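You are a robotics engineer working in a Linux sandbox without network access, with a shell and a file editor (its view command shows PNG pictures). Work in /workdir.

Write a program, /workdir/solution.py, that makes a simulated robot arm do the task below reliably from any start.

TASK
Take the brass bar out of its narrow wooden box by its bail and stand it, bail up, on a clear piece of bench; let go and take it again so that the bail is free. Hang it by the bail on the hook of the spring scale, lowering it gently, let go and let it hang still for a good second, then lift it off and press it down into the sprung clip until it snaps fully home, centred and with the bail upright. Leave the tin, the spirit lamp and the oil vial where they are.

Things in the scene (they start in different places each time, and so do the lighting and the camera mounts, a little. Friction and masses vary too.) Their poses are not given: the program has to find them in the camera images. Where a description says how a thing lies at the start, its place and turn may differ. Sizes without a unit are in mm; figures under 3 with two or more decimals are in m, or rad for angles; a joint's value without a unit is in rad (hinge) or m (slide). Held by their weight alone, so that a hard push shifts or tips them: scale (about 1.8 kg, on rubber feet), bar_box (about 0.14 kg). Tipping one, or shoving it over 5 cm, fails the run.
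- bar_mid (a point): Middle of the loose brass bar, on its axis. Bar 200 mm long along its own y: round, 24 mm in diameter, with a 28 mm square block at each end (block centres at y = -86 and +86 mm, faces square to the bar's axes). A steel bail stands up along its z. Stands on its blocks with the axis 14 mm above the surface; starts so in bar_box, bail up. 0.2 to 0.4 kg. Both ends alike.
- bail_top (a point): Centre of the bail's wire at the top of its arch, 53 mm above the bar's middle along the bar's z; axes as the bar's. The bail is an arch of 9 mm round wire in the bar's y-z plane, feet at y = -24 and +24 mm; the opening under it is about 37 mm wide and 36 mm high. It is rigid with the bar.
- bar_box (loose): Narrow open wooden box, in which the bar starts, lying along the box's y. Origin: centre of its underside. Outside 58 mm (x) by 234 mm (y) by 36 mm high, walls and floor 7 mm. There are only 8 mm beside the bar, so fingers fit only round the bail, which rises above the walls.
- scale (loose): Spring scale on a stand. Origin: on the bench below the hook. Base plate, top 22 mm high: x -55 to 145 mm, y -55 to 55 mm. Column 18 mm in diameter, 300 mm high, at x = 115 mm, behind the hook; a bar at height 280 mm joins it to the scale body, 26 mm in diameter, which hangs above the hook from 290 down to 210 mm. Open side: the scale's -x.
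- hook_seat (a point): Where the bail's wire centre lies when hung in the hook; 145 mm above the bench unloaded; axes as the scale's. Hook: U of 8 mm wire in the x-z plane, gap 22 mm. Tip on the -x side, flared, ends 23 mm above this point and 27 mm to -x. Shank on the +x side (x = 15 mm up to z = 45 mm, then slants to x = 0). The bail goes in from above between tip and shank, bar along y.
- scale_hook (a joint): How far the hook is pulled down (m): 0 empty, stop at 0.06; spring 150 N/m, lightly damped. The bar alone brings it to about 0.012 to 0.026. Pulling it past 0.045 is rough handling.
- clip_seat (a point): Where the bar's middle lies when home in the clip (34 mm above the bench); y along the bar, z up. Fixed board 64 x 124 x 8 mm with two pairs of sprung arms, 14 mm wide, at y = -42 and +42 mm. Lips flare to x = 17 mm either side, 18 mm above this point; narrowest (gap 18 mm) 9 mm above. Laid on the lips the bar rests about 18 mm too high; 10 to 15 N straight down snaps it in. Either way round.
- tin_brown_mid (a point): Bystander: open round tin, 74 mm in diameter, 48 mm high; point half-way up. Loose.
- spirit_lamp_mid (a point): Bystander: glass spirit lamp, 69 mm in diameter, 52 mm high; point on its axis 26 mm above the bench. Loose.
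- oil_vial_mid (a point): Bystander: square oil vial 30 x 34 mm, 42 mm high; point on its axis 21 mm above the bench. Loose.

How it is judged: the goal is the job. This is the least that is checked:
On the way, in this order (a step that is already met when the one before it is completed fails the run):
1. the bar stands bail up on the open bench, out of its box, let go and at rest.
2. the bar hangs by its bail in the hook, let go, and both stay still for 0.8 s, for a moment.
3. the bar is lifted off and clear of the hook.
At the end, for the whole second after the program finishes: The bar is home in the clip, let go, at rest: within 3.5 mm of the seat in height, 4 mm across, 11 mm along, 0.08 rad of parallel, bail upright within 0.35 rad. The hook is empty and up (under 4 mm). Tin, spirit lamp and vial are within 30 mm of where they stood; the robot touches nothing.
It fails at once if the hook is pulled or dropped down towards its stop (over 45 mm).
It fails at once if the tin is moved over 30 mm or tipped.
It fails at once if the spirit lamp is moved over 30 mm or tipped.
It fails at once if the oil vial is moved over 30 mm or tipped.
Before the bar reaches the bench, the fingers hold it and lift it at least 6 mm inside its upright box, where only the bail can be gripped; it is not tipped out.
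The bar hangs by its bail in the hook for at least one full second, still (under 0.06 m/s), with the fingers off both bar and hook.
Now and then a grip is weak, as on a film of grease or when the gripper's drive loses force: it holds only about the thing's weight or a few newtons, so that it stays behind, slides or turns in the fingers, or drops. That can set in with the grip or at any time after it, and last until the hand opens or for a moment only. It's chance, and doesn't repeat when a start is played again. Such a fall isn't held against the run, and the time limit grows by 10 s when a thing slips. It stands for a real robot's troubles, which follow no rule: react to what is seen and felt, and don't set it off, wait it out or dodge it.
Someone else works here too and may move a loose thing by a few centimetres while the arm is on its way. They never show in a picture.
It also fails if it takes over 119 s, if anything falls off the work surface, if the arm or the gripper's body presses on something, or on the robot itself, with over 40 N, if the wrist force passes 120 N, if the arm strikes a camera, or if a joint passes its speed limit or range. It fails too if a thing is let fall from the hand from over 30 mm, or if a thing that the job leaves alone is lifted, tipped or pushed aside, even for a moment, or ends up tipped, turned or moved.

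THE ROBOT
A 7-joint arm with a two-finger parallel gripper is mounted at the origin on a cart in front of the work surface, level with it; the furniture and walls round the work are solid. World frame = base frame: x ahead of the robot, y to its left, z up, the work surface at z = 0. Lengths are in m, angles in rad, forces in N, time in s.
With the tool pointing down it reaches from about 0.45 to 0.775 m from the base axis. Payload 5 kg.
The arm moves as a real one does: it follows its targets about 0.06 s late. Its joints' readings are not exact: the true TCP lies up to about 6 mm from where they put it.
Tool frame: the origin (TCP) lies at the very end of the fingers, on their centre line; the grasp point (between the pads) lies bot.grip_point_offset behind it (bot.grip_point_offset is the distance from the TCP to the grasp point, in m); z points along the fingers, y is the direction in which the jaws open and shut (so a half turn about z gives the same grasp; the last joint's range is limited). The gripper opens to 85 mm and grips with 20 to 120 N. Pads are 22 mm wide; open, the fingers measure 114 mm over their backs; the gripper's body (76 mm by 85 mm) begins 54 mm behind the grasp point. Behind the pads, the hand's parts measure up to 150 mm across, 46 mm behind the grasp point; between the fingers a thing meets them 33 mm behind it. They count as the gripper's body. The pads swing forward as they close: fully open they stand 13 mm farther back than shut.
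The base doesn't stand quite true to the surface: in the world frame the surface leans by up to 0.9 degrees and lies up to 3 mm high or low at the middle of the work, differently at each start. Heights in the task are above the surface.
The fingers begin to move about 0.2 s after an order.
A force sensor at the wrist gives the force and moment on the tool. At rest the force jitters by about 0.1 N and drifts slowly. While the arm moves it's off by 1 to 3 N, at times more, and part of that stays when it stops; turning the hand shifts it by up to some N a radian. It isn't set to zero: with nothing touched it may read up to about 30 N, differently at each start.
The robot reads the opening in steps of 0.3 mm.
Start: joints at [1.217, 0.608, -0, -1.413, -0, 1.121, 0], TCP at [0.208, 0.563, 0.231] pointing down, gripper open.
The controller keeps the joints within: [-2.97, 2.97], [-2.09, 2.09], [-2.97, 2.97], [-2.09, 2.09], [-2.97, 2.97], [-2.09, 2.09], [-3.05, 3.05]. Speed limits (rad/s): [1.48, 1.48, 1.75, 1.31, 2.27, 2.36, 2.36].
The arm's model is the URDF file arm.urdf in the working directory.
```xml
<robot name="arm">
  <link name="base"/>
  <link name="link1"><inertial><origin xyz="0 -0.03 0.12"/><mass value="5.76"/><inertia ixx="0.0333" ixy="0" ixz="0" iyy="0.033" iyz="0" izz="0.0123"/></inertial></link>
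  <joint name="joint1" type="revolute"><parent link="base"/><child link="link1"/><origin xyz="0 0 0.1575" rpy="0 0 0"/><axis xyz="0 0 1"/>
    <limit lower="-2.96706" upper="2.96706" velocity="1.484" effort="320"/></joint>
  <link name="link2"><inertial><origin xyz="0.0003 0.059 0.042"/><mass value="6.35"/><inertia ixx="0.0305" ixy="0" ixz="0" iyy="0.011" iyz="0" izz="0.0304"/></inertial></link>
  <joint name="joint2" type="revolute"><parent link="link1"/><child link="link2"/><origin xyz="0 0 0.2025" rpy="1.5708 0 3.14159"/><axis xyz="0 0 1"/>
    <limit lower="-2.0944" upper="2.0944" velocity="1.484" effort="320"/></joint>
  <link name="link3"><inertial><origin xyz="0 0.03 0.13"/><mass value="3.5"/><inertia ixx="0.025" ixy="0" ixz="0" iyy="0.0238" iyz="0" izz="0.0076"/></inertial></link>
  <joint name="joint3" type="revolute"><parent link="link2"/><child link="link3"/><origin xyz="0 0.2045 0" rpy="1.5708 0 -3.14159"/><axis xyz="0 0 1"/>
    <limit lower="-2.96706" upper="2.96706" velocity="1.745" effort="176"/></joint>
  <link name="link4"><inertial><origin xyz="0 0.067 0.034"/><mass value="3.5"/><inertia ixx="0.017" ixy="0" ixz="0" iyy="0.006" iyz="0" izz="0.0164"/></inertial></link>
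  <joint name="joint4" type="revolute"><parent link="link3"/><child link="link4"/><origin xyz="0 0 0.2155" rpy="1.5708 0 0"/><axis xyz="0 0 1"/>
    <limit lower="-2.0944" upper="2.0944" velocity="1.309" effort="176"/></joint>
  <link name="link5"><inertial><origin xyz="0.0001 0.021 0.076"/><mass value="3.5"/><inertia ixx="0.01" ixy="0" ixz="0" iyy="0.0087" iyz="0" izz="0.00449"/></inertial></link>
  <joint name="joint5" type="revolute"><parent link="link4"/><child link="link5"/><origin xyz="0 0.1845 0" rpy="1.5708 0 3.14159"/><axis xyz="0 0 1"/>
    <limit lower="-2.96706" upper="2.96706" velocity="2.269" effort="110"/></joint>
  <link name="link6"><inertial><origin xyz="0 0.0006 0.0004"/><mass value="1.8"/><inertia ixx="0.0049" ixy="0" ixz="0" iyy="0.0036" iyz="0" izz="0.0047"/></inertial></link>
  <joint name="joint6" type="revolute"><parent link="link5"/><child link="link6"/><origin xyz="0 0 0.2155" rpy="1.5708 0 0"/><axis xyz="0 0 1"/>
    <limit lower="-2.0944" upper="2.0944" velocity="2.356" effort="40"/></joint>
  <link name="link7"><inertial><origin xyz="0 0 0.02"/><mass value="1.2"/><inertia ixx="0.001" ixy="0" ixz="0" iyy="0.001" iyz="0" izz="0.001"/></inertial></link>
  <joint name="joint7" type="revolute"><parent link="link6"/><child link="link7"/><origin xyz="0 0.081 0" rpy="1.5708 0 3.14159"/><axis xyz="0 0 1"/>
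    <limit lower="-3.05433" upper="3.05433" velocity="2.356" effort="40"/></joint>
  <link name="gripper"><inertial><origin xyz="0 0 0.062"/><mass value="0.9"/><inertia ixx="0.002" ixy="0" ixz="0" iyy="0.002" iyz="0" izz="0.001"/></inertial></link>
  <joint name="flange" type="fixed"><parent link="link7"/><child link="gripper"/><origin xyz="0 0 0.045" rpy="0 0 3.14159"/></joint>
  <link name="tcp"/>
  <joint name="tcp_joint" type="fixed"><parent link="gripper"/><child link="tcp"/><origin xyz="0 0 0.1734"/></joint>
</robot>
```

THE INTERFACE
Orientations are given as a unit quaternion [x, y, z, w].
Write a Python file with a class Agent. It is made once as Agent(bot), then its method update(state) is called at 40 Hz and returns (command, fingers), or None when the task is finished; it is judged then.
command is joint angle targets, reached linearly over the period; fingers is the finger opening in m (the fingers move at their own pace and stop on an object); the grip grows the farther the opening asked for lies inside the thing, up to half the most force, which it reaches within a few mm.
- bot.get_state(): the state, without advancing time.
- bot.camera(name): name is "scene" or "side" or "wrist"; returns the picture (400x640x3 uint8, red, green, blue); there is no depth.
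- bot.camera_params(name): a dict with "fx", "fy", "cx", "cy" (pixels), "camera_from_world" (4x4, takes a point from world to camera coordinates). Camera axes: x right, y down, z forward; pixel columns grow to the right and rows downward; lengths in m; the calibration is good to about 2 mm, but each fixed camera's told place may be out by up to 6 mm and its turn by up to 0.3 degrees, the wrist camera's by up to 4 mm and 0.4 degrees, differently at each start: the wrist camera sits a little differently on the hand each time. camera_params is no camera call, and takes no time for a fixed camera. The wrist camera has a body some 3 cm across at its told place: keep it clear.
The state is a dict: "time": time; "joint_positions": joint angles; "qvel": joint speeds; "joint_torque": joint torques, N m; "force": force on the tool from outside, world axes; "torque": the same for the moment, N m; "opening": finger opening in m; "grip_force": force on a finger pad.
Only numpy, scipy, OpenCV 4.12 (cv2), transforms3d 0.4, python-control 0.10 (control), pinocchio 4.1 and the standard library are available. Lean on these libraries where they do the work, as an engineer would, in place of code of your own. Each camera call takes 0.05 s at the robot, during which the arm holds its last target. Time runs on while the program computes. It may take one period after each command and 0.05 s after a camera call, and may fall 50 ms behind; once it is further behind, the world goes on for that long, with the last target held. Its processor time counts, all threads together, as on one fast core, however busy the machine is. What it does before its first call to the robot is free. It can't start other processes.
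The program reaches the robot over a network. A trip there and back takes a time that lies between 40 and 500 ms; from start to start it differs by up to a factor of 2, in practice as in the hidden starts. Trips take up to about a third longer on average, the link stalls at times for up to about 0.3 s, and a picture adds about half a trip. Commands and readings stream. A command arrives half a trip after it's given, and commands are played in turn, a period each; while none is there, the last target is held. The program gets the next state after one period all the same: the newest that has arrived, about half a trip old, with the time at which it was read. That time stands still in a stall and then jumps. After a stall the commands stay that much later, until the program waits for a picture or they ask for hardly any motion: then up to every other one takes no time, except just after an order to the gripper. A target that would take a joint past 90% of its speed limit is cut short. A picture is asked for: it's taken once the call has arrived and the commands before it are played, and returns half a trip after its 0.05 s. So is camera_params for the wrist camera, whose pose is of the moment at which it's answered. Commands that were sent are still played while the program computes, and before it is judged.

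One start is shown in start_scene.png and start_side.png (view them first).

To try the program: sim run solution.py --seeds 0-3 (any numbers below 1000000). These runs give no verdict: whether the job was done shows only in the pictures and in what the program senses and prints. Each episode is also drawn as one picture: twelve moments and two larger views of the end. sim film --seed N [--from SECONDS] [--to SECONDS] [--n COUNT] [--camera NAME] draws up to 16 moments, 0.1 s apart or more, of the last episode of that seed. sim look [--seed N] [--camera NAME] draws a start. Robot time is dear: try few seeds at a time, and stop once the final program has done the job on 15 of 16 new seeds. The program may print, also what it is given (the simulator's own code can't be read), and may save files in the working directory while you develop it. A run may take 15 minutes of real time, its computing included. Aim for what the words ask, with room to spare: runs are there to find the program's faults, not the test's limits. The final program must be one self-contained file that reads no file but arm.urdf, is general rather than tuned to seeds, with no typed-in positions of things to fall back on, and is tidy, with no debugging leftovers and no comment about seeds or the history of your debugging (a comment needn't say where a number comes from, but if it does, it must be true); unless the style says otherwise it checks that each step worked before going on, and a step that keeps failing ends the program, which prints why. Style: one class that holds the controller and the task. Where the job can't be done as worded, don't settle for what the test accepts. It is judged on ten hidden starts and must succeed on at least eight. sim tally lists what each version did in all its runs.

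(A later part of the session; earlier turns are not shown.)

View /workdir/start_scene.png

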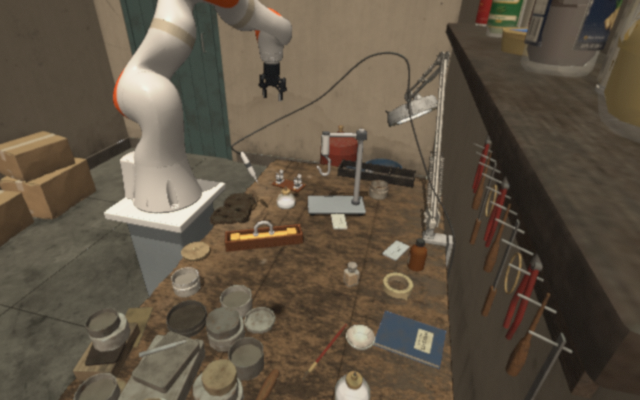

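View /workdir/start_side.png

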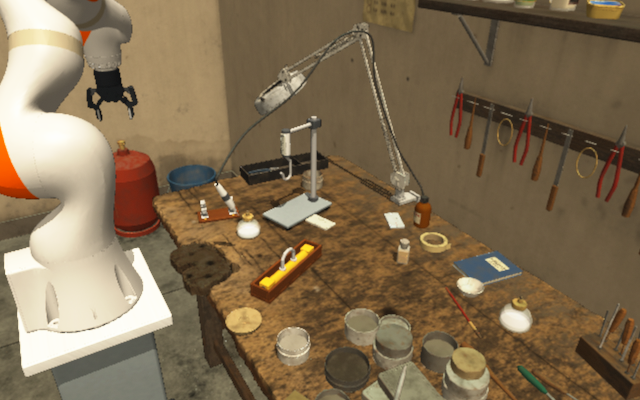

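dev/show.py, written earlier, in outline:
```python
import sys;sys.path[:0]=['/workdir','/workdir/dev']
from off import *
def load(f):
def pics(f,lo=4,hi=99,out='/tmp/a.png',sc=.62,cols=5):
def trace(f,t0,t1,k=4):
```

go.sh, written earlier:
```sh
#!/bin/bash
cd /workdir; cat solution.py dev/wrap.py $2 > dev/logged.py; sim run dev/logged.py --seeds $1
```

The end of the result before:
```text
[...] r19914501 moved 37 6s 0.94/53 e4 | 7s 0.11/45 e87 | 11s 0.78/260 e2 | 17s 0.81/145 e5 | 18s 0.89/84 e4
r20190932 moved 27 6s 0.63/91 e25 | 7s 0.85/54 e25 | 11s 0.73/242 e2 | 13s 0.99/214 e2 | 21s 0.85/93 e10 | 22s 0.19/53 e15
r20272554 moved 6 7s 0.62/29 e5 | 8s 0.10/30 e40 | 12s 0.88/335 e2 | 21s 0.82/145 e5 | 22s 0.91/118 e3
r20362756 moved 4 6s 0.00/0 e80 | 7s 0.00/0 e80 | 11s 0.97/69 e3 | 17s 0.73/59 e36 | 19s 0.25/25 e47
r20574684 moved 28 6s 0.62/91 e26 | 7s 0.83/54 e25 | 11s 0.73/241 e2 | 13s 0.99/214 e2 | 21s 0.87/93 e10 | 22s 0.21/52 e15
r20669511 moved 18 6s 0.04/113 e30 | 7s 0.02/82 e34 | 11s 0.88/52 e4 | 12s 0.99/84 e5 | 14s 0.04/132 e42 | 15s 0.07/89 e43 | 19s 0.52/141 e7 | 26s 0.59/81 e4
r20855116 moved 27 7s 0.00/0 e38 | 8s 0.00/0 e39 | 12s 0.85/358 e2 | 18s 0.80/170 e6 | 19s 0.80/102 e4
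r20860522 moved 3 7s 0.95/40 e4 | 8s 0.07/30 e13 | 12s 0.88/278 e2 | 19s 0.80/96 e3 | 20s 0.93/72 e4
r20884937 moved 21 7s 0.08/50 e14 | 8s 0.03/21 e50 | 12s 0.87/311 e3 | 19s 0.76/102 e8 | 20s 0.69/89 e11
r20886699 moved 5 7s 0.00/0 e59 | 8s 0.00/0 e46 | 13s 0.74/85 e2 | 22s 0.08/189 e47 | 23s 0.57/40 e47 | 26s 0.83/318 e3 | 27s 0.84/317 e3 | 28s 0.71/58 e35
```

```bash
cd /workdir && python -m pyflakes solution.py 2>/dev/null; awk 'length>120{print FILENAME":"NR": "length}' solution.py; md5sum solution.py; sim run solution.py --seeds 200-203
```

```text
51c07d94e7532aef22e713449d78b391  solution.py
seed 200: ran (66.93 s, 1.26 s of it while the program computed)
  peaks (forces smoothed over 0.04 s; joint_speed as a share of its limit): {'wrist_N': 29.93, 'joint_speed': 0.69}
  printed:
       4.9 s  found the bar, the scale and the clip
      20.0 s  stood the bar on the bench
      33.7 s  hung the bar (3.1 N)
      36.2 s  the bar has hung still
      42.3 s  lifted the bar off the hook
      50.4 s  stood the bar on the bench
      65.5 s  the bar lies -0.2 mm across, -1.5 mm along and 0.8 mm above the seat
      65.5 s  done: the bar has been weighed and is home in the clip
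seed 201: ran (54.52 s, 1.03 s of it while the program computed)
  peaks (forces smoothed over 0.04 s; joint_speed as a share of its limit): {'wrist_N': 36.77, 'joint_speed': 0.69}
  printed:
       4.4 s  found the bar, the scale and the clip
      15.4 s  stood the bar on the bench
      27.0 s  hung the bar (2.3 N)
      28.9 s  the bar has hung still
      34.0 s  lifted the bar off the hook
      39.7 s  stood the bar on the bench
      53.1 s  the bar lies -0.3 mm across, -2.5 mm along and 1.6 mm above the seat
      53.1 s  done: the bar has been weighed and is home in the clip
seed 202: ran (57.87 s, 1.5 s of it while the program computed)
  peaks (forces smoothed over 0.04 s; joint_speed as a share of its limit): {'wrist_N': 30.58, 'joint_speed': 0.69}
  printed:
       4.3 s  found the bar, the scale and the clip
      18.5 s  stood the bar on the bench
      31.1 s  hung the bar (3.9 N)
      33.0 s  the bar has hung still
      38.3 s  lifted the bar off the hook
      43.7 s  stood the bar on the bench
      56.5 s  the bar lies 0.0 mm across, 2.1 mm along and -0.3 mm above the seat
      56.5 s  done: the bar has been weighed and is home in the clip
seed 203: ran (60.42 s, 1.68 s of it while the program computed)
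  peaks (forces smoothed over 0.04 s; joint_speed as a share of its limit): {'wrist_N': 29.71, 'joint_speed': 0.69}; upsets: ['scale was moved 23 mm at 11.3 s']
  printed:
       4.3 s  found the bar, the scale and the clip
      15.7 s  stood the bar on the bench
      32.0 s  hung the bar (3.8 N)
      33.9 s  the bar has hung still
      39.1 s  lifted the bar off the hook
      46.0 s  stood the bar on the bench
      59.0 s  the bar lies -0.9 mm across, 0.2 mm along and 0.2 mm above the seat
      59.0 s  done: the bar has been weighed and is home in the clip
seed 200 drawn, picture: /workdir/pics/film_40_200.png
seed 201 drawn, picture: /workdir/pics/film_40_201.png
seed 202 drawn, picture: /workdir/pics/film_40_202.png
seed 203 drawn, picture: /workdir/pics/film_40_203.png
4 run
```

View /workdir/pics/film_40_200.png

View /workdir/pics/film_40_201.png

View /workdir/pics/film_40_202.png

View /workdir/pics/film_40_203.png

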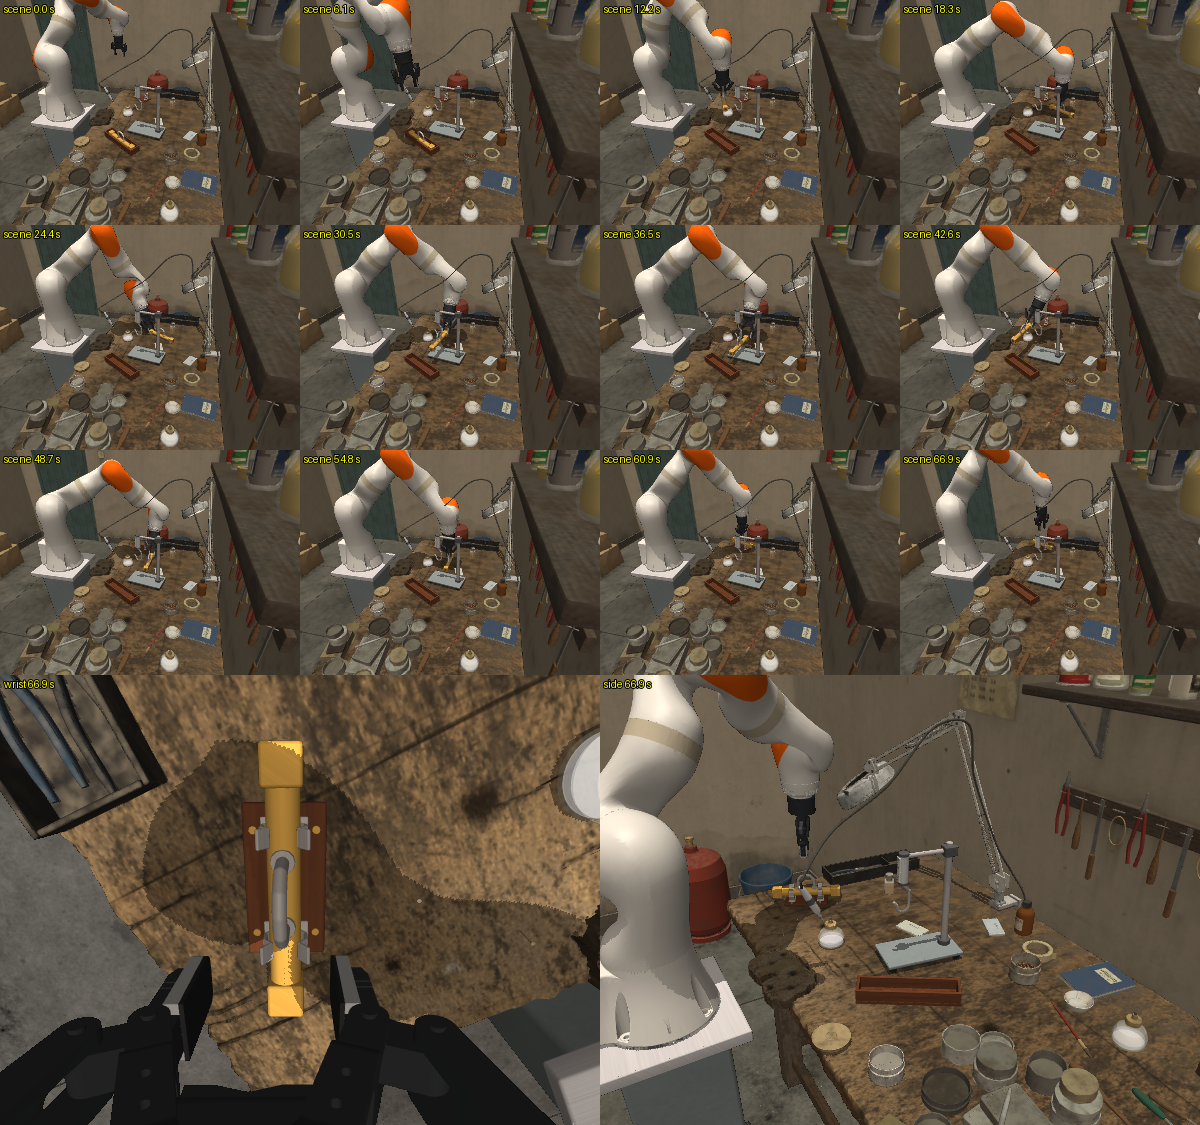

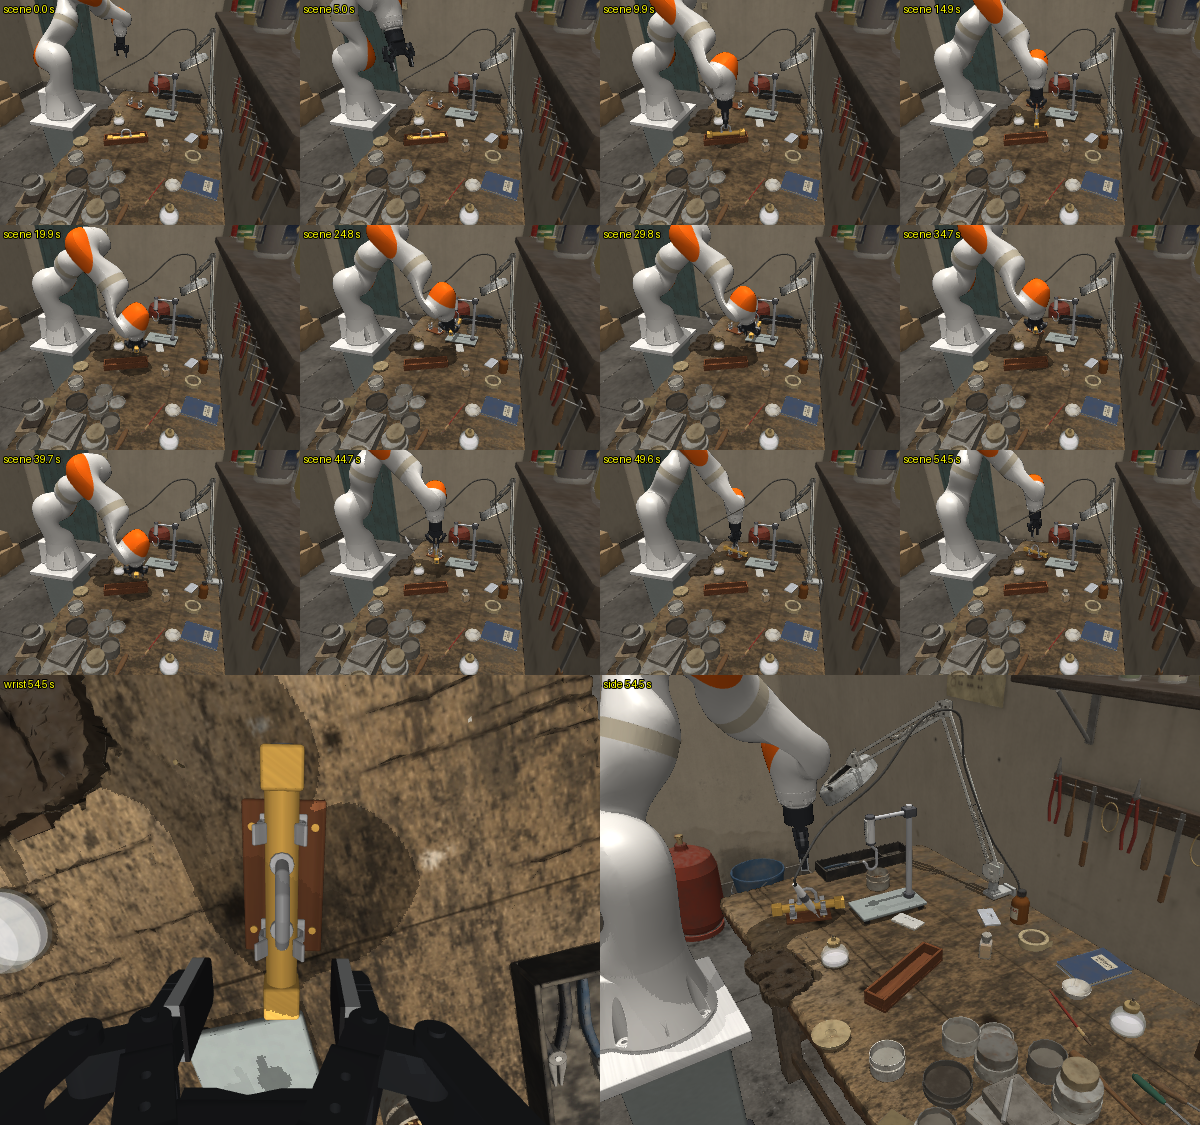

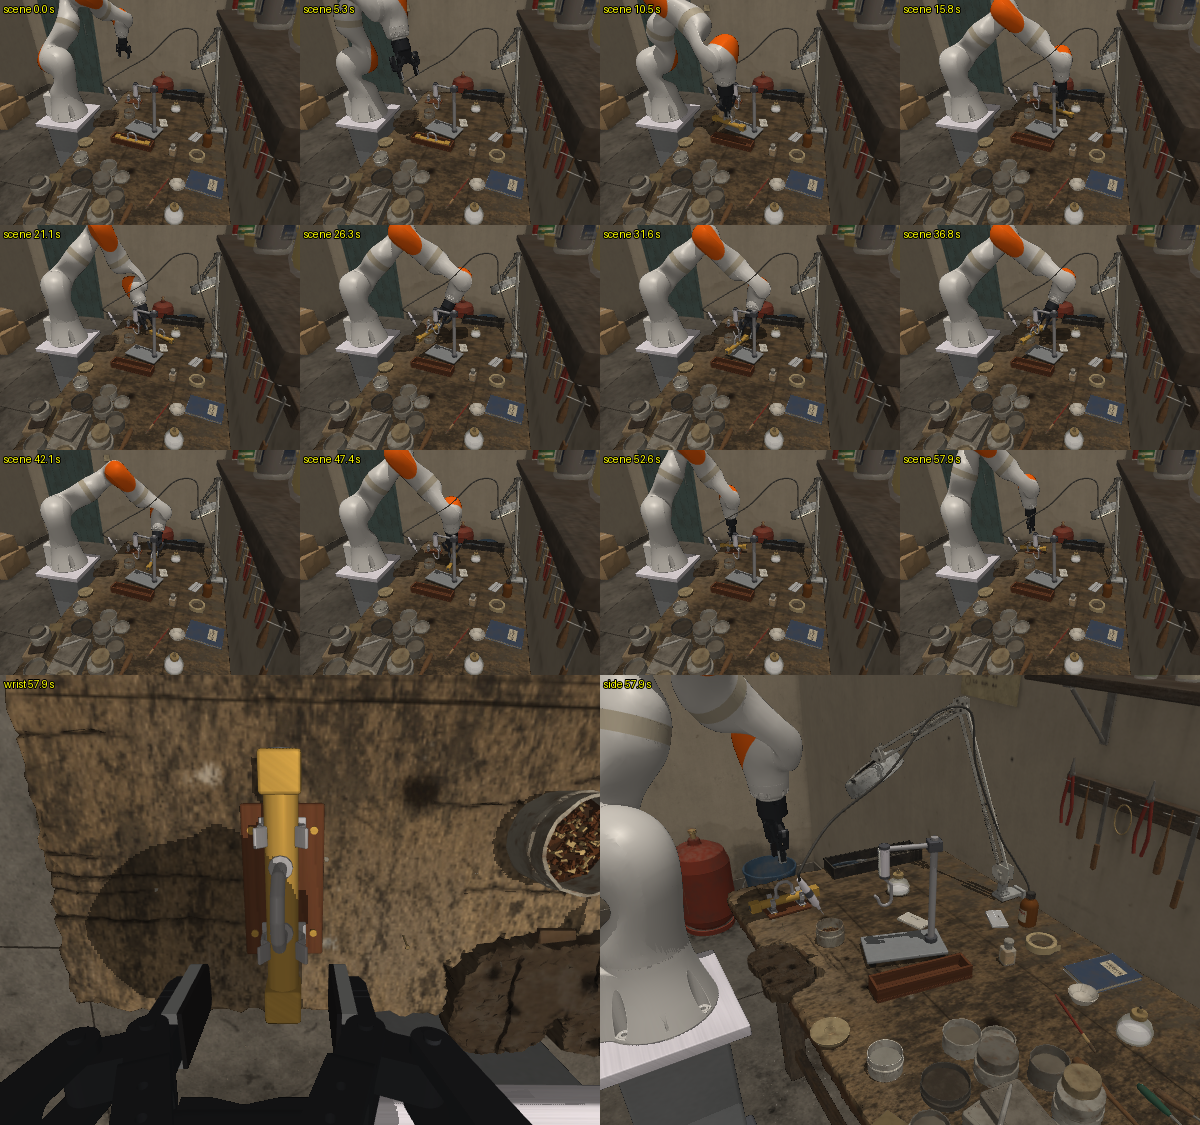

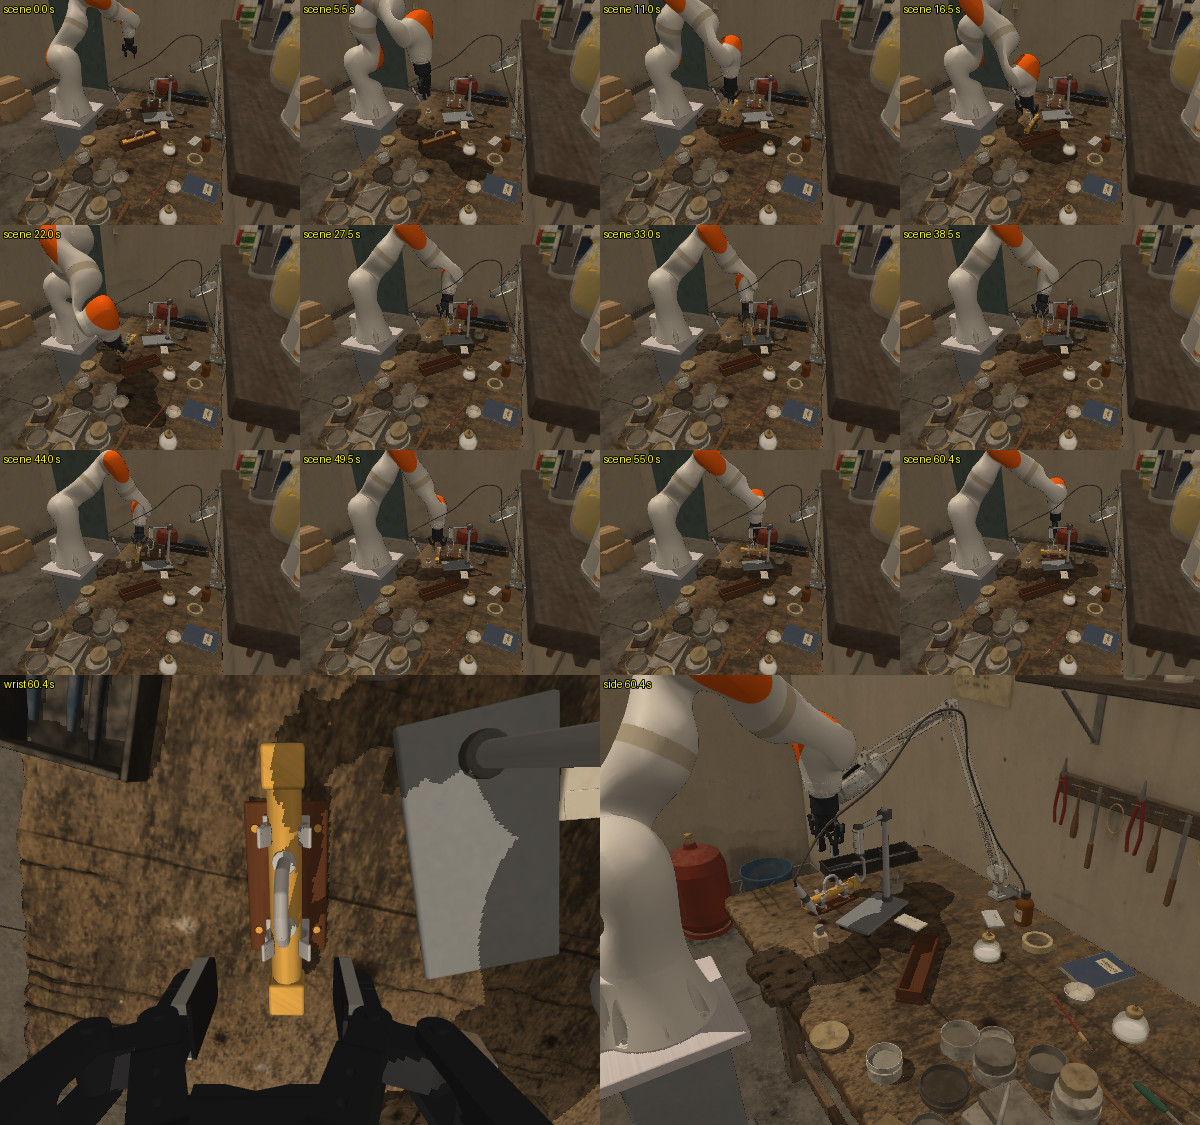

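```bash
cd /workdir && sim run solution.py --seeds 204-207
```

```bash
cd /workdir && cat dev/grab.py | head -30; python - <<'E'
import pickle,glob
for f in glob.glob('data/g*.pkl')[:1]:
    d=pickle.load(open(f,'rb'));print(f,type(d),d.keys() if hasattr(d,'keys') else len(d))
E
```

```text
seed 204: ran (74.95 s, 1.69 s of it while the program computed)
  peaks (forces smoothed over 0.04 s; joint_speed as a share of its limit): {'wrist_N': 33.02, 'joint_speed': 0.69}
  printed:
       5.2 s  found the bar, the scale and the clip
      18.1 s  stood the bar on the bench
      34.9 s  hung the bar (3.7 N)
      36.9 s  the bar has hung still
      38.5 s  'lift off' failed: the grip has weakened
      42.2 s  found the bar again
      50.9 s  lifted the bar off the hook
      57.5 s  stood the bar on the bench
      73.5 s  the bar lies 0.2 mm across, -2.3 mm along and 0.2 mm above the seat
      73.5 s  done: the bar has been weighed and is home in the clip
seed 205: ran (60.77 s, 1.07 s of it while the program computed)
  peaks (forces smoothed over 0.04 s; joint_speed as a share of its limit): {'wrist_N': 36.09, 'joint_speed': 0.69}; upsets: ['scale was moved 21 mm at 11.3 s']
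  printed:
       4.8 s  found the bar, the scale and the clip
      17.4 s  stood the bar on the bench
      30.2 s  hung the bar (2.3 N)
      32.4 s  the bar has hung still
      37.7 s  lifted the bar off the hook
      44.1 s  stood the bar on the bench
      59.4 s  the bar lies 0.2 mm across, -0.6 mm along and 0.3 mm above the seat
      59.4 s  done: the bar has been weighed and is home in the clip
seed 206: ran (70.68 s, 1.38 s of it while the program computed)
  peaks (forces smoothed over 0.04 s; joint_speed as a share of its limit): {'wrist_N': 30.45, 'joint_speed': 0.69}; upsets: ['scale was moved 22 mm at 13.4 s']
  printed:
       5.1 s  found the bar, the scale and the clip
      19.8 s  stood the bar on the bench
      34.6 s  hung the bar (3.7 N)
      37.2 s  the bar has hung still
      43.1 s  lifted the bar off the hook
      51.0 s  stood the bar on the bench
      69.2 s  the bar lies -0.2 mm across, 2.3 mm along and 0.2 mm above the seat
      69.2 s  done: the bar has been weighed and is home in the clip
seed 207: ran (71.12 s, 1.62 s of it while the program computed)
  peaks (forces smoothed over 0.04 s; joint_speed as a share of its limit): {'wrist_N': 37.53, 'joint_speed': 0.68}; upsets: ['scale was moved 16 mm at 12.2 s']
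  printed:
       4.7 s  found the bar, the scale and the clip
      17.8 s  stood the bar on the bench
      31.6 s  hung the bar (2.3 N)
      33.9 s  the bar has hung still
      39.3 s  lifted the bar off the hook
      45.6 s  stood the bar on the bench
      50.2 s  'press into clip' failed: the grip has weakened
      52.7 s  found the bar again
      69.7 s  the bar lies -1.2 mm across, -2.0 mm along and -5.9 mm above the seat
      69.7 s  done: the bar has been weighed and is home in the clip
seed 204 drawn, picture: /workdir/pics/film_44_204.png
seed 205 drawn, picture: /workdir/pics/film_44_205.png
seed 206 drawn, picture: /workdir/pics/film_44_206.png
seed 207 drawn, picture: /workdir/pics/film_44_207.png
4 run
```

```text
import numpy as np, pickle, time, os
class Agent:
    def __init__(s,bot):
        s.bot=bot
        d={}
        st=bot.get_state(); print(st, bot.grip_point_offset, [a for a in dir(bot) if not a.startswith('_')])
        for c in ('scene','side','wrist'):
            d[c]=(bot.camera(c),bot.camera_params(c)); print(c,d[c][1],bot.get_state()['time'])
        d['st']=st
        n=len(os.listdir('data'))
        pickle.dump(d,open(f'data/g{n}_{int(time.time()*1000)%100000}.pkl','wb'))
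    def update(s,st): return None
data/g0_97906.pkl <class 'dict'> dict_keys(['scene', 'side', 'wrist', 'st'])
```

```bash
cd /workdir && python - <<'E'
import cv2,numpy as np
o=[cv2.imread(f'pics/film_44_{s}.png')[675:] for s in (204,205,206,207)]
cv2.imwrite('/tmp/a.png',np.vstack(o))
E
sim film --seed 207 --from 56 --to 70 --n 16 --camera wrist
```

View /tmp/a.png

```text
picture: /workdir/pics/part_0_207.png
```

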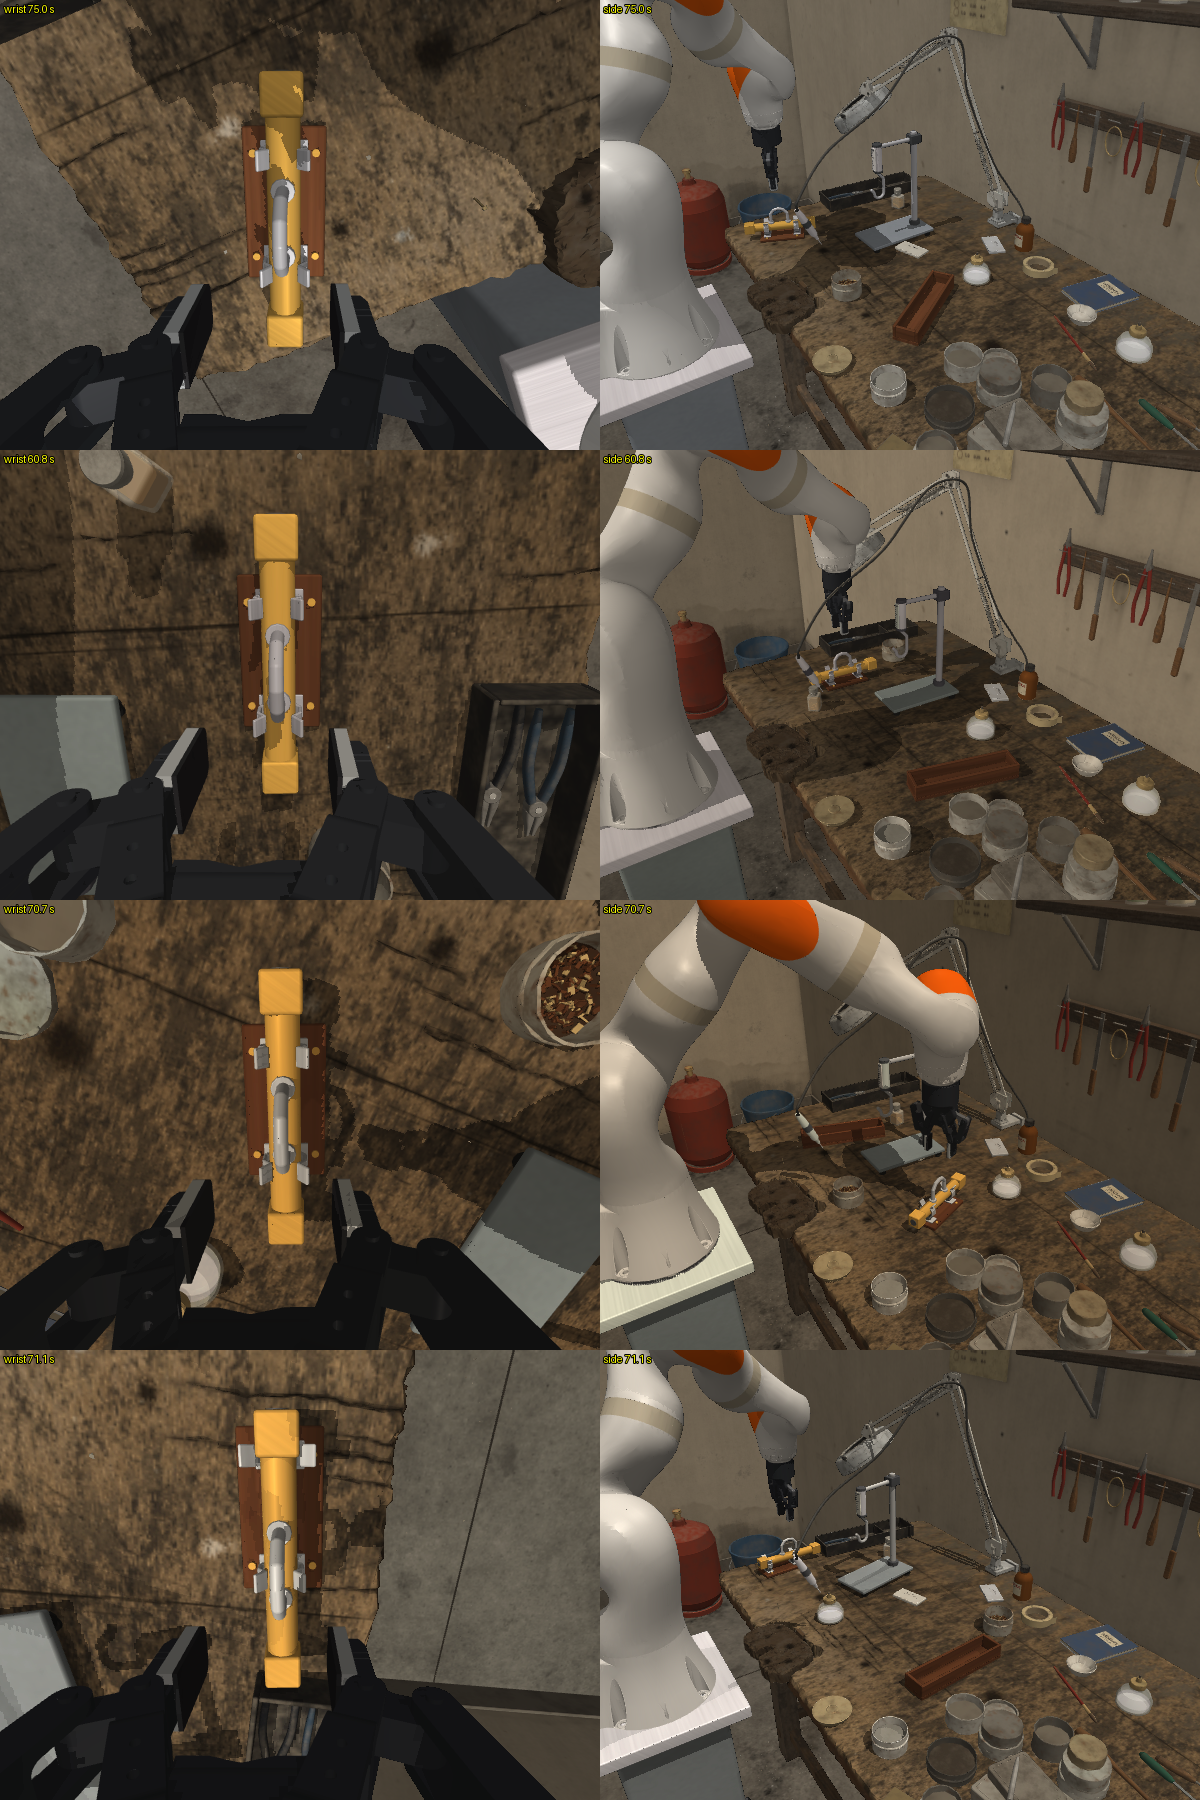

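View /workdir/pics/part_0_207.png

```bash
cd /workdir && dev/go.sh 207
```

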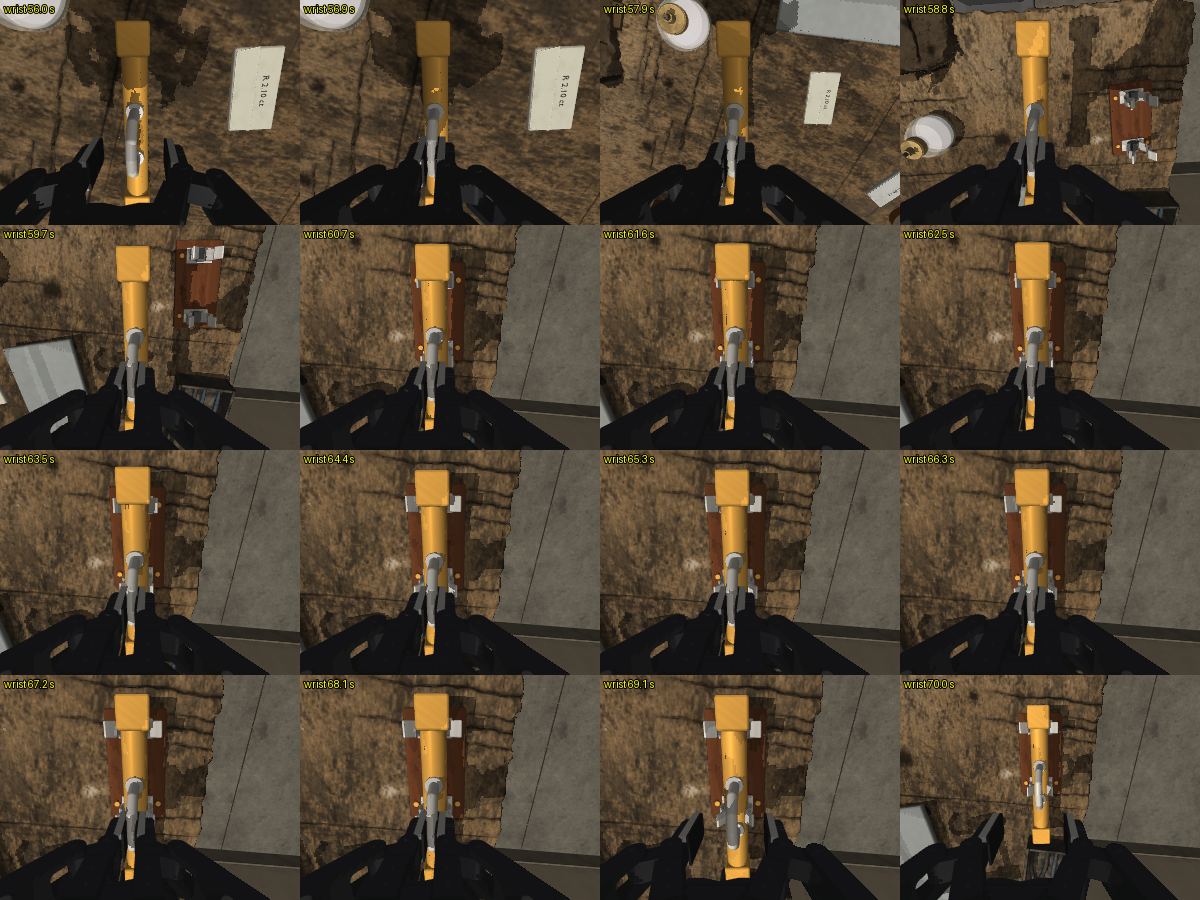

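```text
seed 207: ran (64.63 s, 1.23 s of it while the program computed)
  peaks (forces smoothed over 0.04 s; joint_speed as a share of its limit): {'wrist_N': 38.42, 'joint_speed': 0.69}; upsets: ['scale was moved 16 mm at 12.2 s']
  printed:
       4.7 s  found the bar, the scale and the clip
      17.6 s  stood the bar on the bench
      31.5 s  hung the bar (2.2 N)
      33.8 s  the bar has hung still
      39.2 s  lifted the bar off the hook
      45.5 s  stood the bar on the bench
      63.1 s  the bar lies -1.2 mm across, -2.0 mm along and -5.9 mm above the seat
      63.1 s  done: the bar has been weighed and is home in the clip
    data/r21391718.pkl
seed 207 drawn, picture: /workdir/pics/film_45_207.png
1 run
```

```bash
cd /workdir && cat > dev/clipv.py <<'E'
import sys;sys.path[:0]=['/workdir','/workdir/dev']
from show import *
a,d=load('data/'+sys.argv[1]+'.pkl');o=[]
for x in d['F']:
    if x['n']!='CLIP':continue
    print(x['views'],'%.2f'%x['score'],np.round(x['guess'][:3,3]*1e3),np.round(x['pose'][:3,3]*1e3),np.round(yaw_of(x['guess']),2),np.round(yaw_of(x['pose']),2))
    for i in x['views']:
        s=d['S'][i];v=a.make_view(s['im'],s['tool'],s['opening']);px=a.project(v,x['pose'][:3,3])[0]
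        if not(0<px[0]<640 and 0<px[1]<400):continue
        im=overlay(a,v,CLIP,x['pose']);l=cv2.cvtColor((v.likeness[WOOD]*255).astype('u1'),cv2.COLOR_GRAY2RGB);o.append(np.hstack([im,l]))
save('/tmp/a.png',np.vstack(o))
E
python dev/clipv.py r21391718; cat dev/clipstat.py
```

View /tmp/a.png

```text
[0, 1, 2, 3] 0.45 [452. 376.  34.] [458. 375.  41.] -1.57 -1.49
[23] 0.63 [458. 375.  39.] [457. 372.  39.] -1.49 -1.48
[25] 0.57 [457. 372.  46.] [454. 372.  46.] -1.48 -1.48
import sys;sys.path.insert(0,'dev')
from show import *
for f in sorted(glob.glob('data/r*.pkl'))[5:]:
    d=pickle.load(open(f,'rb'));L=[l for l in d['L'] if l[3].startswith('press_into_clip/press_down') or l[3]=='press_into_clip/go']
    if not L: continue
    L=[l for l in L if l[0]['time']<L[0][0]['time']+8]
    z=np.array([fk(l[0]['joint_positions'])[2,3] for l in L])*1e3;F=np.array([l[0]['force'][2] for l in L]);F-=F[:3].mean();zb=z[np.argmax(F>20)]
    v=[e[1].split('along and ')[1][:4] for e in d['EV'] if 'along and' in e[1]][:1]
    up=z>zb+6
    print(f,'start %.1f  1.8N %.1f  3N %.1f  5N %.1f peak %.1f at %.1f min %.1f'%(z[0]-zb,z[np.argmax(F>1.8)]-zb,z[np.argmax(F>3)]-zb,z[np.argmax(F>5)]-zb,F[up].max(),z[up][F[up].argmax()]-zb,F.min()),v)
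```

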